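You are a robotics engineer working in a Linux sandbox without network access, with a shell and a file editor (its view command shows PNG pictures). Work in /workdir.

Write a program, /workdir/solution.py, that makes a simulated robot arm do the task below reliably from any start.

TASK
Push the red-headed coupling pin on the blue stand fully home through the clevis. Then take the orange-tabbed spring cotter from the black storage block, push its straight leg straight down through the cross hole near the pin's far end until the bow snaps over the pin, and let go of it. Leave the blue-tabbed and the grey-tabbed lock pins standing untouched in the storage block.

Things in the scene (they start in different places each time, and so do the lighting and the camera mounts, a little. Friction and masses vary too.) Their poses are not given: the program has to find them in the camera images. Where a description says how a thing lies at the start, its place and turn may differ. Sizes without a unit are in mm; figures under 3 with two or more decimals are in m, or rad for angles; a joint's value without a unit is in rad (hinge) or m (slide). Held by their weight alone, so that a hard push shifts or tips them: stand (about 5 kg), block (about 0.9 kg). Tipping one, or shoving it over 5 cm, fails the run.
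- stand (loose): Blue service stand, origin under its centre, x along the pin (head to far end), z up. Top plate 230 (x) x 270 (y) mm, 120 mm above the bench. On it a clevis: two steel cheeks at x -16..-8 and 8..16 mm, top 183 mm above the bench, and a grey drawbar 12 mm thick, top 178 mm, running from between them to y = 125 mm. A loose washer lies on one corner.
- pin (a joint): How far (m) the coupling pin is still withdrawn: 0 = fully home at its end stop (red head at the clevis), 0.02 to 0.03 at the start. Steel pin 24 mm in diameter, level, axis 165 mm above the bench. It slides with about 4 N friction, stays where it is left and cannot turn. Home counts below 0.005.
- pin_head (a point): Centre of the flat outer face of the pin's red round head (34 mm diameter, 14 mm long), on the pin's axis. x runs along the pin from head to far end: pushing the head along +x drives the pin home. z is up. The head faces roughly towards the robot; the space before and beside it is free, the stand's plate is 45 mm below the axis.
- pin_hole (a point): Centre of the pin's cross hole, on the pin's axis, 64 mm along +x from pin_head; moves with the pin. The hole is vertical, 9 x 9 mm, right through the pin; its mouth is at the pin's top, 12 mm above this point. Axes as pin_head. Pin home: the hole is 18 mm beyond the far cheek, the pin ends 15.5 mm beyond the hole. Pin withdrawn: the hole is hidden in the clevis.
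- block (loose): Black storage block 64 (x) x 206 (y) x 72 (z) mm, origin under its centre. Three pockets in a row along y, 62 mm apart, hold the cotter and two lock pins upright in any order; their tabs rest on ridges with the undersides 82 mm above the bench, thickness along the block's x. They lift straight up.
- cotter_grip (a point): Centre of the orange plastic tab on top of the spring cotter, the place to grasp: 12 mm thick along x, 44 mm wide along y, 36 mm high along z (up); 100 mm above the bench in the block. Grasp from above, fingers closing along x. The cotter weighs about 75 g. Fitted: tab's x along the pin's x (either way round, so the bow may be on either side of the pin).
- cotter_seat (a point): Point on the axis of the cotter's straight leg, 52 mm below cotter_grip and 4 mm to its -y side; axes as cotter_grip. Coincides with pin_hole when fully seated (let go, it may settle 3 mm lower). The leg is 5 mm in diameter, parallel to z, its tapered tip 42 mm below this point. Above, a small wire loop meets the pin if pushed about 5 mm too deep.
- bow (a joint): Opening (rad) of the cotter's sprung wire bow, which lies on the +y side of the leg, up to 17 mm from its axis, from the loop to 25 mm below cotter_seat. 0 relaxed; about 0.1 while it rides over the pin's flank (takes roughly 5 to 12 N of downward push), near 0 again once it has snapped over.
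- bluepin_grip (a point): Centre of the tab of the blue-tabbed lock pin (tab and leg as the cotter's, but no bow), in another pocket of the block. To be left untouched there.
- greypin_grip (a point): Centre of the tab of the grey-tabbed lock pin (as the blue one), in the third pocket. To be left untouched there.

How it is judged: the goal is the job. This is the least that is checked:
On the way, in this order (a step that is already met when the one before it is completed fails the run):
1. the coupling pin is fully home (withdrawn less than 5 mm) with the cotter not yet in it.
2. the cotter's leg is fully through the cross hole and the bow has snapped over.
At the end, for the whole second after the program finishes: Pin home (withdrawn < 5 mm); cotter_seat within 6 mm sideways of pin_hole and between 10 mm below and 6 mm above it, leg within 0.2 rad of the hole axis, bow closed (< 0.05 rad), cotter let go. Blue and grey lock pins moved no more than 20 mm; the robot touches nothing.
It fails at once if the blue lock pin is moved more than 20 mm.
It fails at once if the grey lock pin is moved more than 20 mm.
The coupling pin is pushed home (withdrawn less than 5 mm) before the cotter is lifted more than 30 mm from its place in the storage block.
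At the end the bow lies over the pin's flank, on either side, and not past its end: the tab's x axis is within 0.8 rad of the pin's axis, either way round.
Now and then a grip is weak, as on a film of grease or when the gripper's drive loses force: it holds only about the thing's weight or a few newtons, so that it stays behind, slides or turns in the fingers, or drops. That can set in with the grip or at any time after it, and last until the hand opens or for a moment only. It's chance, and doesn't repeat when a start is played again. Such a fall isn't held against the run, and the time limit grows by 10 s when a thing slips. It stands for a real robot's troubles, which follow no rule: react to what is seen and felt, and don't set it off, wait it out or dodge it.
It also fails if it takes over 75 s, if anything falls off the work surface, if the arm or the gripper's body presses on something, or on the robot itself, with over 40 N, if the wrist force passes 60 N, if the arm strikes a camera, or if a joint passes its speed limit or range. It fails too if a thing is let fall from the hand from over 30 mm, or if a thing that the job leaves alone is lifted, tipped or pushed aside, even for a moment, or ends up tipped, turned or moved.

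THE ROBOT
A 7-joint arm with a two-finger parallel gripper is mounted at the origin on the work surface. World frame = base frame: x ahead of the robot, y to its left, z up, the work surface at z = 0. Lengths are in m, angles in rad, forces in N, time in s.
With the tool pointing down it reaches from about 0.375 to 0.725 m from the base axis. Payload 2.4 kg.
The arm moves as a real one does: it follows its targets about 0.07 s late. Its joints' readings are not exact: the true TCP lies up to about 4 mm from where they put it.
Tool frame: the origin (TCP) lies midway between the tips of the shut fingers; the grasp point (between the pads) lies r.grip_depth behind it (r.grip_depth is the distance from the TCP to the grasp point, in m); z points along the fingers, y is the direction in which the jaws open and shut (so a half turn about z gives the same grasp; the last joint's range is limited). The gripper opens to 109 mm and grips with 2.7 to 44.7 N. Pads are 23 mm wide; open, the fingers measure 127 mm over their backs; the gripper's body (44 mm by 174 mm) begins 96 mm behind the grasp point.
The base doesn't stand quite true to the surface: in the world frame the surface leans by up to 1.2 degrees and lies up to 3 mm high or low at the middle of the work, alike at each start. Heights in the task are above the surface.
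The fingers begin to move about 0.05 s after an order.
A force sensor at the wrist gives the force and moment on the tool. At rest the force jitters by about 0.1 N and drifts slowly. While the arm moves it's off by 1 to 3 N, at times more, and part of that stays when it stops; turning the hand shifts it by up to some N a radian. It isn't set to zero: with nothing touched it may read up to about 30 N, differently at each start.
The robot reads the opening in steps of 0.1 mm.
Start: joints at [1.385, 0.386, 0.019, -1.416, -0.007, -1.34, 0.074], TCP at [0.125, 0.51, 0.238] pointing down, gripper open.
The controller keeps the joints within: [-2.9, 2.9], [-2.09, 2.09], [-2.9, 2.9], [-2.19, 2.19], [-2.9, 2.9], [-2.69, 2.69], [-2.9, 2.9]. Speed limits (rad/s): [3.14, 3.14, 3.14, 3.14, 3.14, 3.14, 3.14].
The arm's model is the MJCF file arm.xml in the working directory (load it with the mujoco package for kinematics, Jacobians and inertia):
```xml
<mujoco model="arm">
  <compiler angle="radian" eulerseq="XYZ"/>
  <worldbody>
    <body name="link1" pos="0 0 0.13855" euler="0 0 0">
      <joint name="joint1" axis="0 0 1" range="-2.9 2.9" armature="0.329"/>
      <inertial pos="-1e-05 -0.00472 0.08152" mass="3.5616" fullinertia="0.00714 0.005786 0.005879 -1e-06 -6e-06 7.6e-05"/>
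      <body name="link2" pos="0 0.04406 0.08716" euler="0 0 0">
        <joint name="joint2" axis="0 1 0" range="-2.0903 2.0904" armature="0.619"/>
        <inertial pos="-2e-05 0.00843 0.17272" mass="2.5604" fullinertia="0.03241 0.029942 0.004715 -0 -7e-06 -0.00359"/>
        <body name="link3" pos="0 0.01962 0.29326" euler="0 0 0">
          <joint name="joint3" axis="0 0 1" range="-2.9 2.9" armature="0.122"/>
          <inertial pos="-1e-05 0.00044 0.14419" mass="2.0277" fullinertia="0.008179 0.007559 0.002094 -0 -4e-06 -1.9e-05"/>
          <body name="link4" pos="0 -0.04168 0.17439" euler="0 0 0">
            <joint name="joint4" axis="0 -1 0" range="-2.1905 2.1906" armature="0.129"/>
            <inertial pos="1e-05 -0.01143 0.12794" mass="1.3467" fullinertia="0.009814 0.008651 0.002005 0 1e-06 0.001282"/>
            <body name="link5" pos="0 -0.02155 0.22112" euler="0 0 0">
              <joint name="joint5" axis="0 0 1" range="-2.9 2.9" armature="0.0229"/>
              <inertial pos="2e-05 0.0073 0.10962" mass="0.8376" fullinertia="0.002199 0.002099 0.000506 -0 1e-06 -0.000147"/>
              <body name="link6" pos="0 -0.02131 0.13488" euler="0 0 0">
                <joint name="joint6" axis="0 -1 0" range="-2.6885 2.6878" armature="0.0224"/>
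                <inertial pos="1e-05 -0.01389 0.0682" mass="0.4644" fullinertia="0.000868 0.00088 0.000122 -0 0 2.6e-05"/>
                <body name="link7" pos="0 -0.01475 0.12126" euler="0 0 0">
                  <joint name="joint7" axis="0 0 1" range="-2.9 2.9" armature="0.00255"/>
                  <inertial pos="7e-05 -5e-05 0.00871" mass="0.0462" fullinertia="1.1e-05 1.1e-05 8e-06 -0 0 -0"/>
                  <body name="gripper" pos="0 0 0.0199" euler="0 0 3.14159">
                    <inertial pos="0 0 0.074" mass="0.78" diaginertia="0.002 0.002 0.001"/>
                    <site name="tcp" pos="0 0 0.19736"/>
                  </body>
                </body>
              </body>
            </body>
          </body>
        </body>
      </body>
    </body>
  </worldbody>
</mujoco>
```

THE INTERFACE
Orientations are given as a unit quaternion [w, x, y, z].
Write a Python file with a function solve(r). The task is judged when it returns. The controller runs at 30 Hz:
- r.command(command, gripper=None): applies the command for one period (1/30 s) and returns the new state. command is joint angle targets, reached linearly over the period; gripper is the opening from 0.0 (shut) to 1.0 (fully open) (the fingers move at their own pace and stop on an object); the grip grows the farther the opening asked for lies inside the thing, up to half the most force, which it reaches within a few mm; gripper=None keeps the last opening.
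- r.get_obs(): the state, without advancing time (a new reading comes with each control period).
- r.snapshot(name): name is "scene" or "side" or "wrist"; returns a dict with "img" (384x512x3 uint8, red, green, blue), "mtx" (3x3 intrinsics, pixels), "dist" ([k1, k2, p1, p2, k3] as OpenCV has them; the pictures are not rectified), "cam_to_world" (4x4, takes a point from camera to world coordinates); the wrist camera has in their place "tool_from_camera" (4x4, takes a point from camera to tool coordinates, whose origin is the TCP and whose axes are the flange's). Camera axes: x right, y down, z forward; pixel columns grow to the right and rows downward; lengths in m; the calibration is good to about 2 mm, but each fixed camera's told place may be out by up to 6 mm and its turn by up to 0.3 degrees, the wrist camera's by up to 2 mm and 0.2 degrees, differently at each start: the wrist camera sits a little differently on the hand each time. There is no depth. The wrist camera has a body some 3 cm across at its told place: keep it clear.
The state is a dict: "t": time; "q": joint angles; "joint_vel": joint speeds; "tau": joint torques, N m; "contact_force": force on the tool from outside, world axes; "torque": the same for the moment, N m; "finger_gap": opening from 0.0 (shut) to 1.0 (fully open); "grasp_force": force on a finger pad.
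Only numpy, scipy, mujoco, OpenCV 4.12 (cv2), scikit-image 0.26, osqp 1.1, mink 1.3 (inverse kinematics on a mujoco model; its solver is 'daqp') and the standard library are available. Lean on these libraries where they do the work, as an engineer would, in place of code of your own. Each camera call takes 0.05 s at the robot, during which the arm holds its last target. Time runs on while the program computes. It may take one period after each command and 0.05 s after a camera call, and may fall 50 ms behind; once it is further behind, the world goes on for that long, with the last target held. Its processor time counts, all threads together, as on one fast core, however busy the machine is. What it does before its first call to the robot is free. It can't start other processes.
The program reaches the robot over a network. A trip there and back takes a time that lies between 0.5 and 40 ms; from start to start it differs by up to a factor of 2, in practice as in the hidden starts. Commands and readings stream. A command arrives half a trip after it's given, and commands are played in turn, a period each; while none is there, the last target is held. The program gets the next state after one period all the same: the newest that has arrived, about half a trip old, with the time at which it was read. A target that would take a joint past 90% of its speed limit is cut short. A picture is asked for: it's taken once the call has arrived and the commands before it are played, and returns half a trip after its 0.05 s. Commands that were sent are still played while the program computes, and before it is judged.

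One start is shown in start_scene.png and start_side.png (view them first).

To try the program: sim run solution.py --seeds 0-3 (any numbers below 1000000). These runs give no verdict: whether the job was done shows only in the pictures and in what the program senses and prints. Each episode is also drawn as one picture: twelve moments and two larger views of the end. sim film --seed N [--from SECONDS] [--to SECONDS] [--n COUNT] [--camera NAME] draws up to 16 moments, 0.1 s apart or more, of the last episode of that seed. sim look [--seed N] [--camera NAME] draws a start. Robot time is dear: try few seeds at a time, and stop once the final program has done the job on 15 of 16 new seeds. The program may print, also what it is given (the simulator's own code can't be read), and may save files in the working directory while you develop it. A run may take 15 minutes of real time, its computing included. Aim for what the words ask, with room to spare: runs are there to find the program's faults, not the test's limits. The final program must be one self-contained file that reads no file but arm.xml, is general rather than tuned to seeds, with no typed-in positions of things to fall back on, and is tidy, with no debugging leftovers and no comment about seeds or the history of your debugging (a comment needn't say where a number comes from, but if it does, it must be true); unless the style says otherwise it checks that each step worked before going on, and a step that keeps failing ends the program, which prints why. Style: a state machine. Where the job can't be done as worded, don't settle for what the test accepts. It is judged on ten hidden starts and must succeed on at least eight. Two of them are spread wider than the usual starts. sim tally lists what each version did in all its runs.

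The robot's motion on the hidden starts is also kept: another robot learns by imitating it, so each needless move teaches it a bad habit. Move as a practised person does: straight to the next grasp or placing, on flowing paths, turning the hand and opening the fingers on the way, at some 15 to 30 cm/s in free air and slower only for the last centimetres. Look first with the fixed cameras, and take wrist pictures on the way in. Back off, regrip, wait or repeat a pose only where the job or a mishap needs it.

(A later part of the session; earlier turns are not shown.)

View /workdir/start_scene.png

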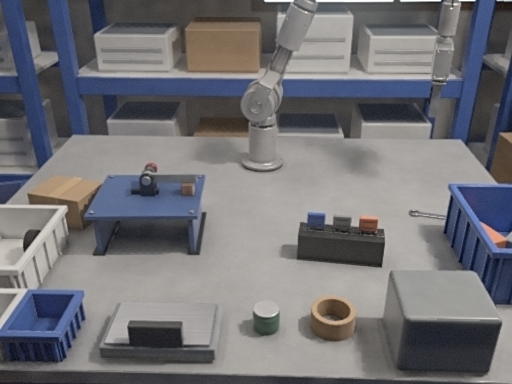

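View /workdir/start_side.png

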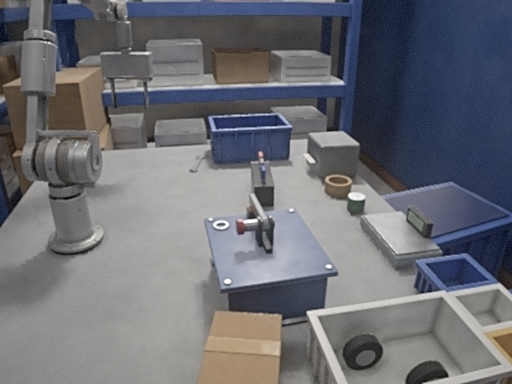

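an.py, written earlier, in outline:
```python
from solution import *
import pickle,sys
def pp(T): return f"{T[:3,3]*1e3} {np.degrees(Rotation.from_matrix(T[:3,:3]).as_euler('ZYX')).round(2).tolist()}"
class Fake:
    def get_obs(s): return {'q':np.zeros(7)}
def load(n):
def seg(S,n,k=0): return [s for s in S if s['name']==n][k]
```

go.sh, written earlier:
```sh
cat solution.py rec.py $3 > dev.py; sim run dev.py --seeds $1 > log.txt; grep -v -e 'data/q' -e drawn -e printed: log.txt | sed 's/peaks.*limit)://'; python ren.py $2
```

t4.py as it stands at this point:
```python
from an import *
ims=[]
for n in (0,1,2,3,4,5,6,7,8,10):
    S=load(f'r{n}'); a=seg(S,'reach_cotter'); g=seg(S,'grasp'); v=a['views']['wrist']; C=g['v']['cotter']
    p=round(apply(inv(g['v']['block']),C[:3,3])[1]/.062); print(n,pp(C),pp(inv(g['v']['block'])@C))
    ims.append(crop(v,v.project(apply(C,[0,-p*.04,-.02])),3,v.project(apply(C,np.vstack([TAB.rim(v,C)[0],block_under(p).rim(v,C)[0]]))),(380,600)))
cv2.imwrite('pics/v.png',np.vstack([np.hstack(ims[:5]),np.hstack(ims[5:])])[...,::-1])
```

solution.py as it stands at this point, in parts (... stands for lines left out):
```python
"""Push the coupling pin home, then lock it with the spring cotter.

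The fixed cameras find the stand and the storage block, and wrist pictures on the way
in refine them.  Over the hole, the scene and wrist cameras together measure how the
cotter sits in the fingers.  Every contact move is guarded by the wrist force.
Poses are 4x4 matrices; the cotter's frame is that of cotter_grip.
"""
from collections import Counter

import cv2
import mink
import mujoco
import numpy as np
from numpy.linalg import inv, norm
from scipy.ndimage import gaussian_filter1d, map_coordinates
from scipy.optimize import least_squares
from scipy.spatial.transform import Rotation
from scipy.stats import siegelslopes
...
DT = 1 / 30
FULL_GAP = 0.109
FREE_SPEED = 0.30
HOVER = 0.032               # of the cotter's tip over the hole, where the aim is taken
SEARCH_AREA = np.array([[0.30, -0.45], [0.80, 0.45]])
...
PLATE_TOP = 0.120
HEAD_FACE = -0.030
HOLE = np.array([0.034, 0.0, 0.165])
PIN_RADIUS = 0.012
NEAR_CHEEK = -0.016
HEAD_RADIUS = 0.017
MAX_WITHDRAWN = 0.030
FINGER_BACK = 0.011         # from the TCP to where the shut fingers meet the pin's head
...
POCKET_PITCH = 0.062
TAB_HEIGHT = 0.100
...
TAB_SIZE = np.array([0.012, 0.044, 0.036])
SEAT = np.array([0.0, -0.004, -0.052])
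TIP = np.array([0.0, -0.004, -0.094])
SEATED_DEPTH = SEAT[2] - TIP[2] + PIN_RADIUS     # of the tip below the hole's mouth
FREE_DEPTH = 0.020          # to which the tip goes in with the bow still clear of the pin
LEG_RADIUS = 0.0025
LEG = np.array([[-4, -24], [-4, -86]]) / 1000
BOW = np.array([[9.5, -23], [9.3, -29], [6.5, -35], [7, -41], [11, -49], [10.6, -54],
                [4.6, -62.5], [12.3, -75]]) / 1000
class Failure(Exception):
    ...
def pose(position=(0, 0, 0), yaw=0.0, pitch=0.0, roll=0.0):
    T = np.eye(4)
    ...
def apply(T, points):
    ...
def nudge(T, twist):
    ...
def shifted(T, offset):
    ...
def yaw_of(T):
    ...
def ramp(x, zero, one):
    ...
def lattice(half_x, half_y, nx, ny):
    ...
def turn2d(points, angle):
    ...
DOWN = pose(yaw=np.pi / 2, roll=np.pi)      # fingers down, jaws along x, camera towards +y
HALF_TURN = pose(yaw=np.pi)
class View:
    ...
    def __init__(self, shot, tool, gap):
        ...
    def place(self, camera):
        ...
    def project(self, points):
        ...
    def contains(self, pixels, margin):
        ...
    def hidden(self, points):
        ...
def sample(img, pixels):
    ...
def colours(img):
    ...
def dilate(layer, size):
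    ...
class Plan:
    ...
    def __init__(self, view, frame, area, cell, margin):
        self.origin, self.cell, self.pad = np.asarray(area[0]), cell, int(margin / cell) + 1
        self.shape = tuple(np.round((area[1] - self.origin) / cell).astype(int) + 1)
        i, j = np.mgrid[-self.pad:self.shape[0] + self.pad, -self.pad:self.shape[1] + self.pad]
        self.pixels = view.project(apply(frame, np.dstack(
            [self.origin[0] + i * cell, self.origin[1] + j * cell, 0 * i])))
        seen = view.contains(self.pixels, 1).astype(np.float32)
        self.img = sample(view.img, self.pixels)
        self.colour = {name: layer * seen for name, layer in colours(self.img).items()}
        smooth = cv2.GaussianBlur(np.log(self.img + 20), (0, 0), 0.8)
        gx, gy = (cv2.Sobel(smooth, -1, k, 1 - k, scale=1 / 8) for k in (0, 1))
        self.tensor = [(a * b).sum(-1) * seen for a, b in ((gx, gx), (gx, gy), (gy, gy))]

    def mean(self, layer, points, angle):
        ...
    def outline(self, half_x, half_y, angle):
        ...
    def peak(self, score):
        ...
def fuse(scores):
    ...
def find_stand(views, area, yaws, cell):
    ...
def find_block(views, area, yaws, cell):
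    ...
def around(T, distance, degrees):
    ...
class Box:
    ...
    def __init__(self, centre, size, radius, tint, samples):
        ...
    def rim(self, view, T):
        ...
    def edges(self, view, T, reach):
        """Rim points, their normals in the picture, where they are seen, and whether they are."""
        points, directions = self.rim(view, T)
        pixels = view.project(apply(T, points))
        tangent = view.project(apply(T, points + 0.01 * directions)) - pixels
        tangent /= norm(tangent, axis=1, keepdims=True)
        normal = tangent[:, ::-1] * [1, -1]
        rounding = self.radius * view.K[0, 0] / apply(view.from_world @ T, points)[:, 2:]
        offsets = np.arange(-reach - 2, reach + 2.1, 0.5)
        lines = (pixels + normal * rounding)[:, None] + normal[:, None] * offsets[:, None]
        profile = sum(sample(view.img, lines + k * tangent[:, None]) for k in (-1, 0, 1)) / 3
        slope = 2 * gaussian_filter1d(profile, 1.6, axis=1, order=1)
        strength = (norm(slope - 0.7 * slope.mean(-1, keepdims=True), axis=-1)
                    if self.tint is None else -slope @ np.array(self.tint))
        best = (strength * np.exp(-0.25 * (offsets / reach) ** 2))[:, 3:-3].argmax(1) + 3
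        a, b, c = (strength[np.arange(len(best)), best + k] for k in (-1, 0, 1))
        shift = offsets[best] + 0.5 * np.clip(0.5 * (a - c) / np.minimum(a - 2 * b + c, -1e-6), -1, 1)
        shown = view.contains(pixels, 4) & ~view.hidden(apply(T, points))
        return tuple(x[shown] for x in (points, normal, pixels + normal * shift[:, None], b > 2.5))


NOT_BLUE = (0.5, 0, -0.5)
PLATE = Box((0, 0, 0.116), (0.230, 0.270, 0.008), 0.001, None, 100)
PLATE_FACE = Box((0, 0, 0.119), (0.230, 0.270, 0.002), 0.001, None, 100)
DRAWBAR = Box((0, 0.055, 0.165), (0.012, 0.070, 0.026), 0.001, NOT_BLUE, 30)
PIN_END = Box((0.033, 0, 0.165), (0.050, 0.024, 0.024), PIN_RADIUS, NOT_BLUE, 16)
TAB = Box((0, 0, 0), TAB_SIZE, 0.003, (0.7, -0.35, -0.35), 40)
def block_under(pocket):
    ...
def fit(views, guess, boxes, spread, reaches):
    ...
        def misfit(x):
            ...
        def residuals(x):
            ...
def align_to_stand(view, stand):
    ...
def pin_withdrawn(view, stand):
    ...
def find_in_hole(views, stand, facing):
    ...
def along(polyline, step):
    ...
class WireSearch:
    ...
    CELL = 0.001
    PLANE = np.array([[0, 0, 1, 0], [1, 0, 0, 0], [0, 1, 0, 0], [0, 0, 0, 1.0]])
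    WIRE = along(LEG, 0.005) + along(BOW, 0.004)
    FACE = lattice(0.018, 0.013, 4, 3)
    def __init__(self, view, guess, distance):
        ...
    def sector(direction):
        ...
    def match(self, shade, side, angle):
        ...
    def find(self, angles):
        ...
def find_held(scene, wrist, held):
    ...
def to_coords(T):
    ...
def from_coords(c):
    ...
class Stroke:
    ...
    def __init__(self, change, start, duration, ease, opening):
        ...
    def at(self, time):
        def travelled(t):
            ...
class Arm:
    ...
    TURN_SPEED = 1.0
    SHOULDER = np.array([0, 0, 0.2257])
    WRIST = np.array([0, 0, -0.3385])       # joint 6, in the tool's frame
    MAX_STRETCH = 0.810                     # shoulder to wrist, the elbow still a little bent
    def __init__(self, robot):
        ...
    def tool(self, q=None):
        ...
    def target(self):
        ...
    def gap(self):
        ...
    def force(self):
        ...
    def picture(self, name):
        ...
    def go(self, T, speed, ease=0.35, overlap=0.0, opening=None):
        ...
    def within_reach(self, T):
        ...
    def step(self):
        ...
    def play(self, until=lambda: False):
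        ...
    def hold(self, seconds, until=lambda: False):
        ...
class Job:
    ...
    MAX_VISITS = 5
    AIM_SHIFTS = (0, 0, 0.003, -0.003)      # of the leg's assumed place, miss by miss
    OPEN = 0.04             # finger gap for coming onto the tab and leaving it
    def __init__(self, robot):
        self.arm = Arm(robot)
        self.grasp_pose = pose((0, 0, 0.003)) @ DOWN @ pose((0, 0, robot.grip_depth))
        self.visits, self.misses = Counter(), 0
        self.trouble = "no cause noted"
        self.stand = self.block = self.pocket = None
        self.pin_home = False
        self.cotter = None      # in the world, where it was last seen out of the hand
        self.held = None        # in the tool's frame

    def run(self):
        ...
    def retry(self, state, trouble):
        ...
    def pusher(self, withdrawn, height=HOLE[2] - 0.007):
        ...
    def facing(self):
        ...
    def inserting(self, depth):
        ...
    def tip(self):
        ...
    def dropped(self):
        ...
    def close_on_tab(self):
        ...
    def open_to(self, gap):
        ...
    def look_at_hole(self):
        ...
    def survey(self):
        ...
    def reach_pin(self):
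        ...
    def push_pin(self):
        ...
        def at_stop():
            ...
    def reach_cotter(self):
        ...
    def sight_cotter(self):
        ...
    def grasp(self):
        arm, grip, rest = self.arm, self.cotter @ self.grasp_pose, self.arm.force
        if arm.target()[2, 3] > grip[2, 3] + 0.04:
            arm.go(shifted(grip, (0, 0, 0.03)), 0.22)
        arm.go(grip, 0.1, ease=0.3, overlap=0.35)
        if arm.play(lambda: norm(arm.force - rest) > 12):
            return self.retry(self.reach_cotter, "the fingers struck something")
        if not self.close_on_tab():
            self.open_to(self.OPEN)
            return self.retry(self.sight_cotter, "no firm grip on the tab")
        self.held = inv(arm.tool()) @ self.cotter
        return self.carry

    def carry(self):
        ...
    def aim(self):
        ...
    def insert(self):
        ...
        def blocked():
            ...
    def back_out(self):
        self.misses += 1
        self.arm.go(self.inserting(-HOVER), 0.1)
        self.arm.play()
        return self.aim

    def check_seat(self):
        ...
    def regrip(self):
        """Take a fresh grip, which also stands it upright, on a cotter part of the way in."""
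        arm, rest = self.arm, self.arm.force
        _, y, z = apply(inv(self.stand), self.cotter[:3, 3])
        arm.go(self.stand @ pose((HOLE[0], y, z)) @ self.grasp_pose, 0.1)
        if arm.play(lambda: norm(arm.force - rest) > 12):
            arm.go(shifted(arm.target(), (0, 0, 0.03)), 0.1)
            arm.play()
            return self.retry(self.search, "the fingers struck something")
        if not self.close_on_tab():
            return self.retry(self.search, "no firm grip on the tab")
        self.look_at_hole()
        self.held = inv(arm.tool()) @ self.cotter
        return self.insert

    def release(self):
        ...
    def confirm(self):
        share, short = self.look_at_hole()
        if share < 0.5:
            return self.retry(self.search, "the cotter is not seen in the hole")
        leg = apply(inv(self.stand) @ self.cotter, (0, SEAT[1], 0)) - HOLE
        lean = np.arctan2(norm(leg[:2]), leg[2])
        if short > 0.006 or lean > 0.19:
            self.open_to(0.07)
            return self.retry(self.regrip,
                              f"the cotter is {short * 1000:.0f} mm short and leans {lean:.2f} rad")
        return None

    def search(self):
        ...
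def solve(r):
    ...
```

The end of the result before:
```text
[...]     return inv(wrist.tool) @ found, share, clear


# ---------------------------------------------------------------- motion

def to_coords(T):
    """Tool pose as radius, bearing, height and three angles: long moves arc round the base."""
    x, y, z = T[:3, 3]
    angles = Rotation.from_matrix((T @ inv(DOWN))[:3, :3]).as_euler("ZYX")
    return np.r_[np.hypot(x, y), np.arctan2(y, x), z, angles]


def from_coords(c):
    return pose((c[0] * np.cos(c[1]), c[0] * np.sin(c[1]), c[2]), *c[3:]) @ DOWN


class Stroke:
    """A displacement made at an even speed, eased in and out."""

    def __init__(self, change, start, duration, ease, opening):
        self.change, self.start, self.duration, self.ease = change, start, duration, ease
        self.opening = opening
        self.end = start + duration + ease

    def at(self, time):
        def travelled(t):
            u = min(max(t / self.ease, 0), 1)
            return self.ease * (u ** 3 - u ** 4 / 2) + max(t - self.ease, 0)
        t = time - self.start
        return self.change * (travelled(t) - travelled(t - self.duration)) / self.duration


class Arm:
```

```bash
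cd /workdir; cat > t15.py <<'E'
from an import *
def tr(n):
    I=seg(load(n),'insert'); st,held=I['v']['stand'],I['v']['held']; f0=I['last']['contact_force']
    return np.array([np.r_[(apply(inv(st)@A.tool(o['q'])@held,TIP)-HOLE-[0,0,.012])*1e3,(o['contact_force']-f0)@st[:3,:3],(o['torque']-I['last']['torque'])@st[:3,:3]*10] for o,_,_ in I['obs']])
X=tr('g22'); print(X[(X[:,2]<3)&(X[:,2]>-30)])
for n in 's5 s6 s8 s12 d1 v20 v21 v22 v23 v24 v26 e25 f7 g21 g24'.split():
    X=tr(n); X=X[(X[:,2]<-2)&(X[:,2]>-22)]; print(n,norm(X[:,:2],axis=1).max().round(1),np.abs(X[:,3:6]).max(0),norm(X[:,3:5],axis=1).max().round(1),np.abs(X[:,6:]).max(0))
E
python t15.py
```

```text
[[ -0.5  -0.9   2.2   0.1   0.5  -0.4   0.4  -0.3  -0.1]
 [ -0.3  -0.8   1.2  -0.4  -0.   -0.4   0.1  -0.1   0.1]
 [ -0.   -0.9   0.4  -0.4  -0.1  -0.6  -0.1  -0.1   0.2]
 [  0.1  -0.9  -0.3   0.1   0.2  -0.3   0.3  -0.4   0.1]
 [ -0.1  -1.   -1.   -0.3  -0.2  -0.3  -0.   -0.    0.2]
 [ -0.1  -1.1  -1.7   0.4   0.2  -0.4   0.1  -0.   -0. ]
 [ -0.3  -1.3  -2.5   0.1   0.3  -0.2   0.2  -0.3  -0.1]
 [ -0.4  -1.6  -3.3  -0.   -0.2   0.2   0.   -0.1  -0. ]
 [ -0.6  -2.   -4.2  -0.3  -0.5   0.5  -1.    0.2   0.1]
 [ -0.4  -1.6  -5.1   0.1   0.2   0.9  -0.   -0.3  -0. ]
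 [ -0.4  -1.5  -6.2  -0.4   0.4   1.   -0.6  -0.1   0. ]
 [ -0.3  -1.3  -7.4  -0.3   0.2   0.5  -0.4  -0.2  -0.2]
 [ -0.2  -1.1  -8.9  -0.1   0.4   0.5  -0.3  -0.2   0. ]
 [ -0.2  -0.9 -10.4  -0.5  -0.8   0.7  -0.6  -0.1   0.2]
 [ -0.2  -0.7 -12.1   0.   -0.4  -0.4  -0.5  -0.3   0. ]
 [ -0.2  -0.6 -13.8   0.2  -0.1  -0.2  -0.4  -0.2   0. ]
 [ -0.1  -0.4 -15.4  -0.2  -0.   -0.1  -0.5   0.   -0. ]
 [ -0.1  -0.3 -17.1  -0.2   0.1   0.1  -0.4   0.   -0. ]
 [ -0.   -0.2 -18.8   0.3  -0.2  -0.9  -0.4  -0.    0.1]
 [ -0.   -0.1 -20.4  -0.1  -0.3   0.3  -0.4  -0.1  -0. ]
 [  0.   -0.1 -22.    0.4  -0.3   0.4  -0.4  -0.1   0.2]
 [  0.   -0.  -23.7   0.5   0.5   0.1  -0.3  -0.1   0. ]
 [  0.1   0.  -25.3   0.2   0.5   0.4  -0.6  -0.2  -0. ]
 [  0.1   0.1 -26.8   0.3   1.3  -0.2  -0.4  -0.1   0.1]
 [  0.1   0.1 -28.4   0.3   1.3   0.6  -0.4  -0.1   0.1]
 [  0.2   0.1 -29.8   0.1   1.1   2.1   0.2  -0.1   0. ]]
s5 0.7 [1.3 1.  0.7] 1.3 [0.2 0.3 0.2]
s6 1.0 [1.  0.7 0.6] 1.1 [0.4 0.1 0.3]
s8 0.3 [0.7 1.1 0.7] 1.2 [0.3 0.3 0.1]
s12 0.3 [0.7 1.1 1.2] 1.3 [0.1 0.3 0.1]
d1 0.1 [1.1 0.3 0.5] 1.1 [0.1 0.3 0.2]
v20 0.1 [1.1 0.6 1.4] 1.1 [0.1 0.2 0.2]
v21 0.4 [0.9 1.4 0.9] 1.6 [0.3 0.2 0.3]
v22 0.3 [0.7 1.  0.9] 1.2 [0.2 0.3 0.4]
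v23 0.2 [1.  0.7 0.8] 1.2 [0.1 0.2 0.2]
v24 0.8 [0.9 1.1 1. ] 1.2 [0.6 0.3 0.2]
v26 0.3 [1.  0.6 0.7] 1.0 [0.3 0.1 0.2]
e25 0.3 [1.  1.  1.2] 1.2 [0.2 0.2 0.2]
f7 0.8 [0.9 1.  1.1] 1.0 [0.4 0.2 0.2]
g21 0.4 [1.  0.7 0.9] 1.0 [0.3 0.2 0.2]
g24 0.3 [0.8 1.  0.9] 1.1 [0.3 0.3 0.3]
```

```bash
cd /workdir; python - <<'E'
s=open('solution.py').read()
def rep(a,b):
    global s
    assert a in s,a
    s=s.replace(a,b)
rep('''        self.held = inv(arm.tool()) @ self.cotter
        return self.insert
''','''        self.held = inv(arm.tool()) @ self.cotter
        return self.back_out if self.beside_hole else self.insert
''')
rep('''        self.misses += 1
''','''        self.misses, self.beside_hole = self.misses + 1, False
''')
rep("        self.pin_home = False\n","        self.pin_home = self.beside_hole = False\n")
rep('''        if short > 0.006 or lean''','''        self.beside_hole = short < 0.006 and lean > 0.225       # more than the hole would allow
        if short > 0.006 or lean''')
rep("Every contact move is guarded by the wrist force.","Pushes and descents stop on the wrist force.")
rep("self.pixels = view","pixels = view"); s=s.replace("self.pixels","pixels")
open('solution.py','w').write(s)
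E
sh go.sh 22 g wrong.py
```

```text
seed 22: ran (18.78 s, 0.33 s of it while the program computed)
   {'wrist_N': 11.57, 'joint_speed': 0.31}
      withdrawn -0.0
    13.3 s: the leg missed the hole; next: back_out
      in hole: share 1.00 short 1.3 [-0.7 -0.2  0.4]
      in hole: share 1.00 short 0.4 [ 4.3 -2.1 -4.2]
    Done: the pin is home and the cotter is seated.
    survey@0.0 reach_pin@0.1 push_pin@3.8 reach_cotter@5.6 sight_cotter@7.9 grasp@8.0 carry@9.3 aim@12.2 insert@12.3 back_out@13.3 aim@14.0 insert@14.1 check_seat@16.2 release@16.3 confirm@17.2
1 run
```

```bash
cd /workdir; md5sum solution.py; sim run solution.py --seeds 100-107 | sed 's/peaks.*limit)://' | grep -v printed:
```

```text
4cc1401e61f6a2cd12b469dad120f73d  solution.py
seed 100: ran (15.42 s, 0.25 s of it while the program computed)
   {'wrist_N': 14.56, 'joint_speed': 0.25}
    Done: the pin is home and the cotter is seated.
seed 101: ran (17.06 s, 0.27 s of it while the program computed)
   {'wrist_N': 11.5, 'joint_speed': 0.22}
    Done: the pin is home and the cotter is seated.
seed 102: ran (16.41 s, 0.38 s of it while the program computed)
   {'wrist_N': 10.62, 'joint_speed': 0.24}
    Done: the pin is home and the cotter is seated.
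seed 103: ran (18.8 s, 0.27 s of it while the program computed)
   {'wrist_N': 10.69, 'joint_speed': 0.3}
    10.2 s: the cotter slipped out of the fingers; next: sight_cotter
    Done: the pin is home and the cotter is seated.
seed 104: ran (14.67 s, 0.25 s of it while the program computed)
   {'wrist_N': 9.93, 'joint_speed': 0.27}
    Done: the pin is home and the cotter is seated.
seed 105: ran (16.33 s, 0.28 s of it while the program computed)
   {'wrist_N': 13.08, 'joint_speed': 0.37}
    8.1 s: the cotter slipped out of the fingers; next: sight_cotter
    Done: the pin is home and the cotter is seated.
seed 106: ran (16.42 s, 0.28 s of it while the program computed)
   {'wrist_N': 12.83, 'joint_speed': 0.27}
    Done: the pin is home and the cotter is seated.
seed 107: ran (15.22 s, 0.28 s of it while the program computed)
   {'wrist_N': 13.5, 'joint_speed': 0.29}
    Done: the pin is home and the cotter is seated.
seed 100 drawn, picture: /workdir/pics/film_62_100.png
seed 101 drawn, picture: /workdir/pics/film_62_101.png
seed 102 drawn, picture: /workdir/pics/film_62_102.png
seed 103 drawn, picture: /workdir/pics/film_62_103.png
seed 104 drawn, picture: /workdir/pics/film_62_104.png
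seed 105 drawn, picture: /workdir/pics/film_62_105.png
seed 106 drawn, picture: /workdir/pics/film_62_106.png
seed 107 drawn, picture: /workdir/pics/film_62_107.png
8 run
```

View /workdir/pics/film_62_103.png

```bash
cd /workdir; sim run solution.py --seeds 108-115 | sed 's/peaks.*limit)://' | grep -v printed:
```

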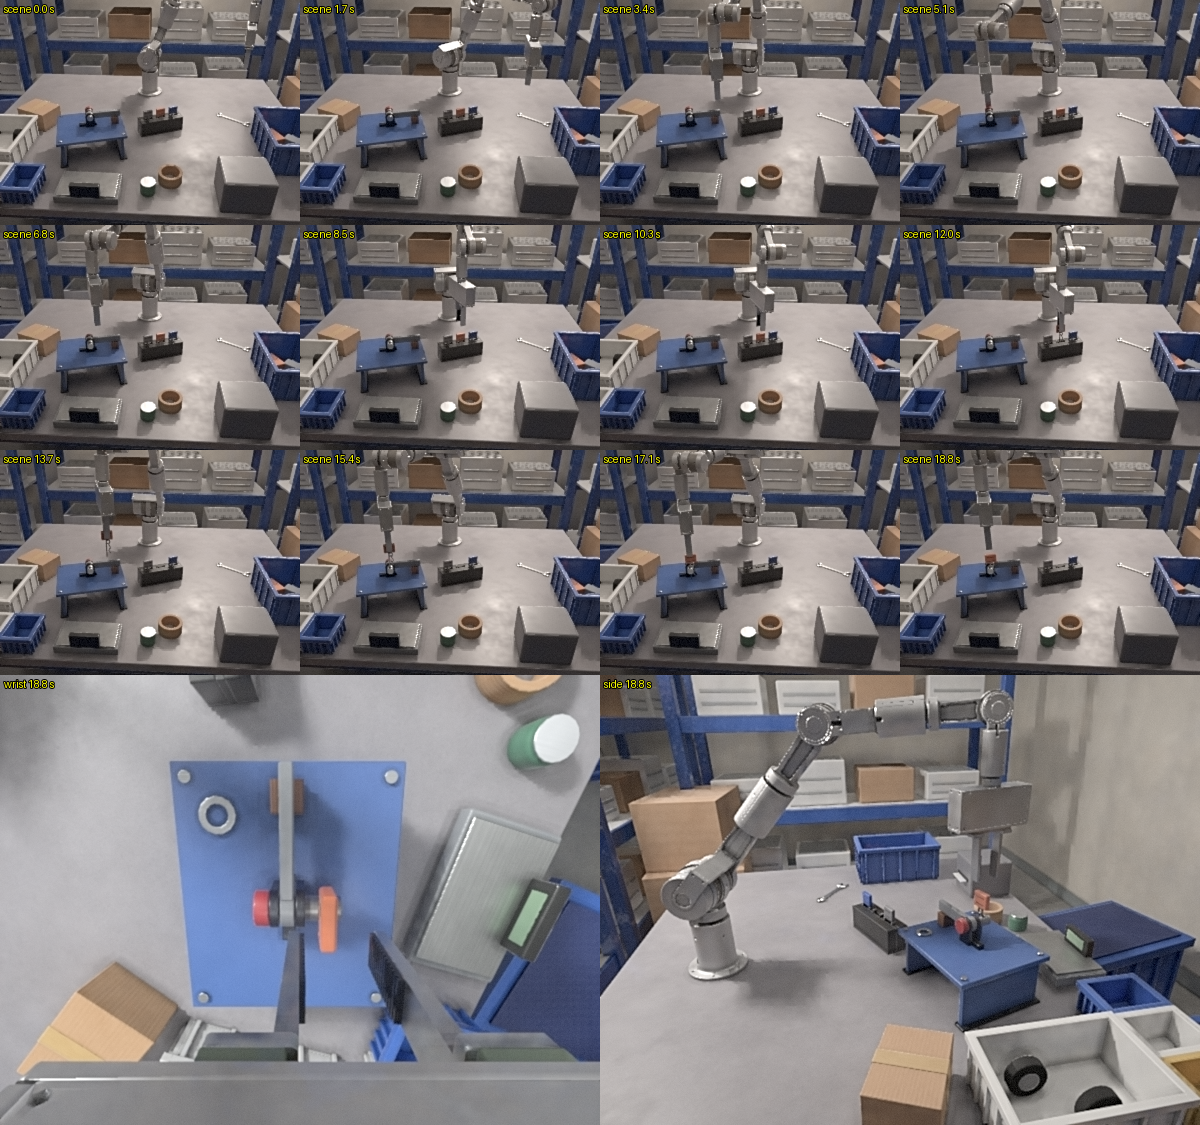

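```text
seed 108: ran (15.15 s, 0.26 s of it while the program computed)
   {'wrist_N': 11.32, 'joint_speed': 0.21}
    Done: the pin is home and the cotter is seated.
seed 109: ran (15.37 s, 0.33 s of it while the program computed)
   {'wrist_N': 10.95, 'joint_speed': 0.39}
    Done: the pin is home and the cotter is seated.
seed 110: ran (17.33 s, 0.28 s of it while the program computed)
   {'wrist_N': 13.58, 'joint_speed': 0.19}
    Done: the pin is home and the cotter is seated.
seed 111: ran (14.97 s, 0.31 s of it while the program computed)
   {'wrist_N': 12.86, 'joint_speed': 0.26}
    Done: the pin is home and the cotter is seated.
seed 112: ran (14.55 s, 0.27 s of it while the program computed)
   {'wrist_N': 9.93, 'joint_speed': 0.42}
    Done: the pin is home and the cotter is seated.
seed 113: ran (19.31 s, 0.41 s of it while the program computed)
   {'wrist_N': 12.61, 'joint_speed': 0.3}
    13.3 s: the cotter is not seen in the hole; next: back_out
    Done: the pin is home and the cotter is seated.
seed 114: ran (16.2 s, 0.26 s of it while the program computed)
   {'wrist_N': 10.54, 'joint_speed': 0.28}
    Done: the pin is home and the cotter is seated.
seed 115: ran (16.02 s, 0.32 s of it while the program computed)
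   {'wrist_N': 12.71, 'joint_speed': 0.33}
    Done: the pin is home and the cotter is seated.
seed 108 drawn, picture: /workdir/pics/film_70_108.png
seed 109 drawn, picture: /workdir/pics/film_70_109.png
seed 110 drawn, picture: /workdir/pics/film_70_110.png
seed 111 drawn, picture: /workdir/pics/film_70_111.png
seed 112 drawn, picture: /workdir/pics/film_70_112.png
seed 113 drawn, picture: /workdir/pics/film_70_113.png
seed 114 drawn, picture: /workdir/pics/film_70_114.png
seed 115 drawn, picture: /workdir/pics/film_70_115.png
8 run
```

```bash
cd /workdir; python - <<'E'
import cv2,glob,numpy as np
f=sorted(glob.glob('pics/film_62_*')+glob.glob('pics/film_70_*'),key=lambda x:x[-7:]); T=[]
for p in f:
    im=cv2.imread(p); a=cv2.resize(im[855:985,230:400],(238,182),interpolation=cv2.INTER_CUBIC); b=cv2.resize(im[490:660,930:1160],(238,182),interpolation=cv2.INTER_CUBIC)
    t=np.hstack([a,b]); cv2.putText(t,p[-7:-4],(3,16),0,.6,(0,255,255),2); T.append(t)
cv2.imwrite('pics/v.png',np.vstack([np.hstack(T[i:i+4]) for i in range(0,16,4)]))
E
sim film --seed 113 --from 11.5 --to 17.5 --n 12 --camera wrist
```

View /workdir/pics/v.png

```text
picture: /workdir/pics/part_0_113.png
```

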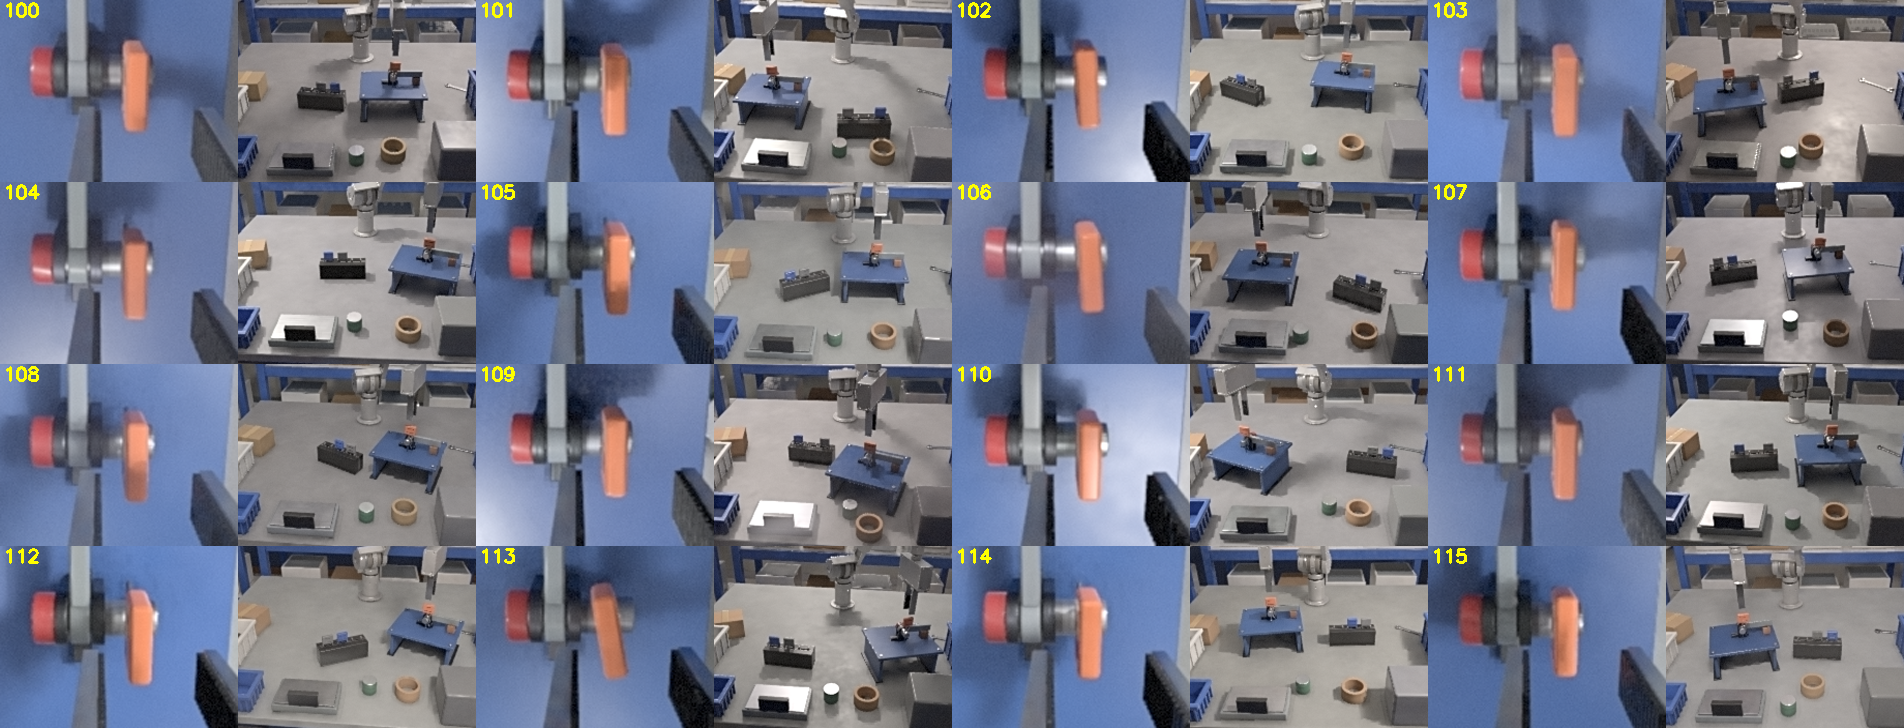

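View /workdir/pics/part_0_113.png

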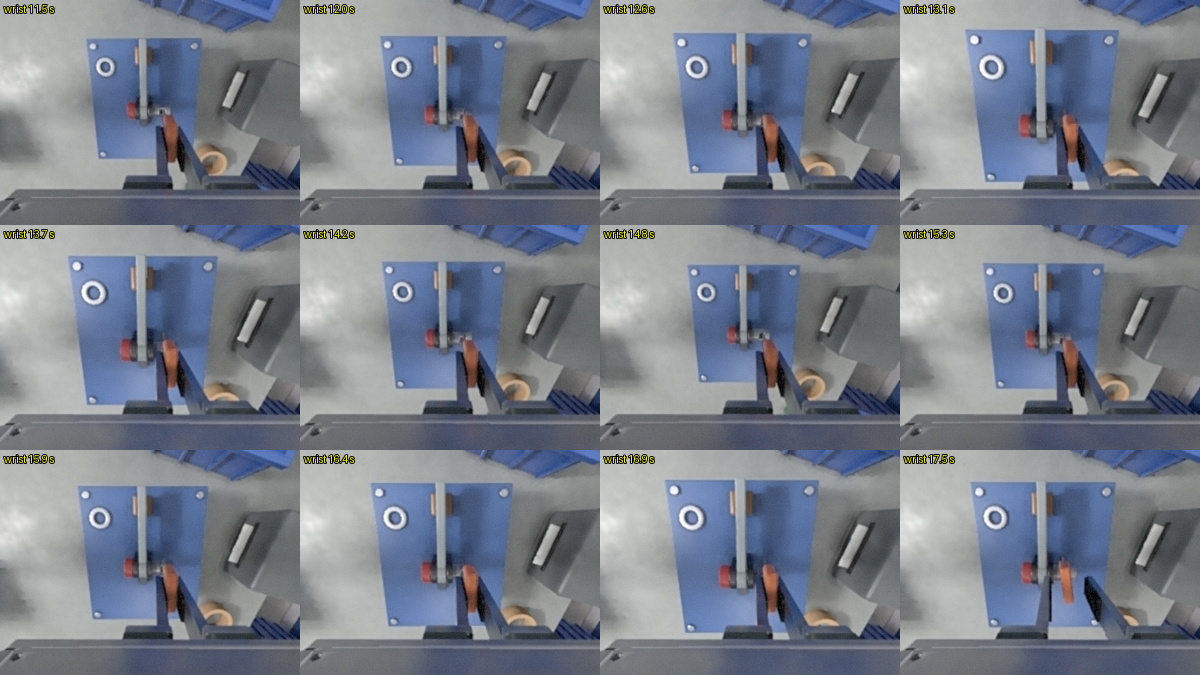

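```bash
cd /workdir; mkdir -p dev; for f in *.py go.sh plan.json log.txt tickets data; do [ $f = solution.py ] || mv $f dev/; done; rm -rf __pycache__; md5sum solution.py; ls; sim tally | cut -c1-220
```

```text
4cc1401e61f6a2cd12b469dad120f73d  solution.py
arm.xml
dev
pics
solution.py
start_scene.png
start_side.png
versions 1-3: 14 runs
version 4, dev.py: 4 runs, on seeds 0-3; peak wrist force 18 N, highest fall 0 mm, largest shift of a thing to be left alone 3 mm
version 5, dev.py: 8 runs, on seeds 3-10; peak wrist force 22 N, highest fall 1 mm, largest shift of a thing to be left alone 42 mm
version 6, dev.py: 4 runs, on seeds 5-6,8,12; peak wrist force 13 N, highest fall 1 mm, largest shift of a thing to be left alone 2 mm
version 7, dev.py: 6 runs, on seeds 0-5; peak wrist force 15 N, highest fall 176 mm, largest shift of a thing to be left alone 2 mm
version 8, dev.py: 8 runs, on seeds 20-27; peak wrist force 14 N, highest fall 1 mm, largest shift of a thing to be left alone 1 mm
version 9, dev.py: 4 runs, on seeds 22,24-25,27; peak wrist force 13 N, highest fall 42 mm, largest shift of a thing to be left alone 2 mm
version 10, dev.py: 1 runs, on seeds 7; peak wrist force 12 N, highest fall 0 mm, largest shift of a thing to be left alone 0 mm
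version 11, dev.py: 1 runs, on seeds 22; peak wrist force 12 N, highest fall 0 mm, largest shift of a thing to be left alone 0 mm
version 12, dev.py: 2 runs, on seeds 21,24; peak wrist force 13 N, highest fall 2 mm, largest shift of a thing to be left alone 1 mm
version 13, dev.py: 1 runs, on seeds 22; peak wrist force 12 N, highest fall 1 mm, largest shift of a thing to be left alone 0 mm
version 14, dev.py: 1 runs, on seeds 22; peak wrist force 12 N, highest fall 0 mm, largest shift of a thing to be left alone 0 mm
version 15, solution.py as it stands: 16 runs, on seeds 100-115; peak wrist force 15 N, highest fall 0 mm, largest shift of a thing to be left alone 2 mm
```

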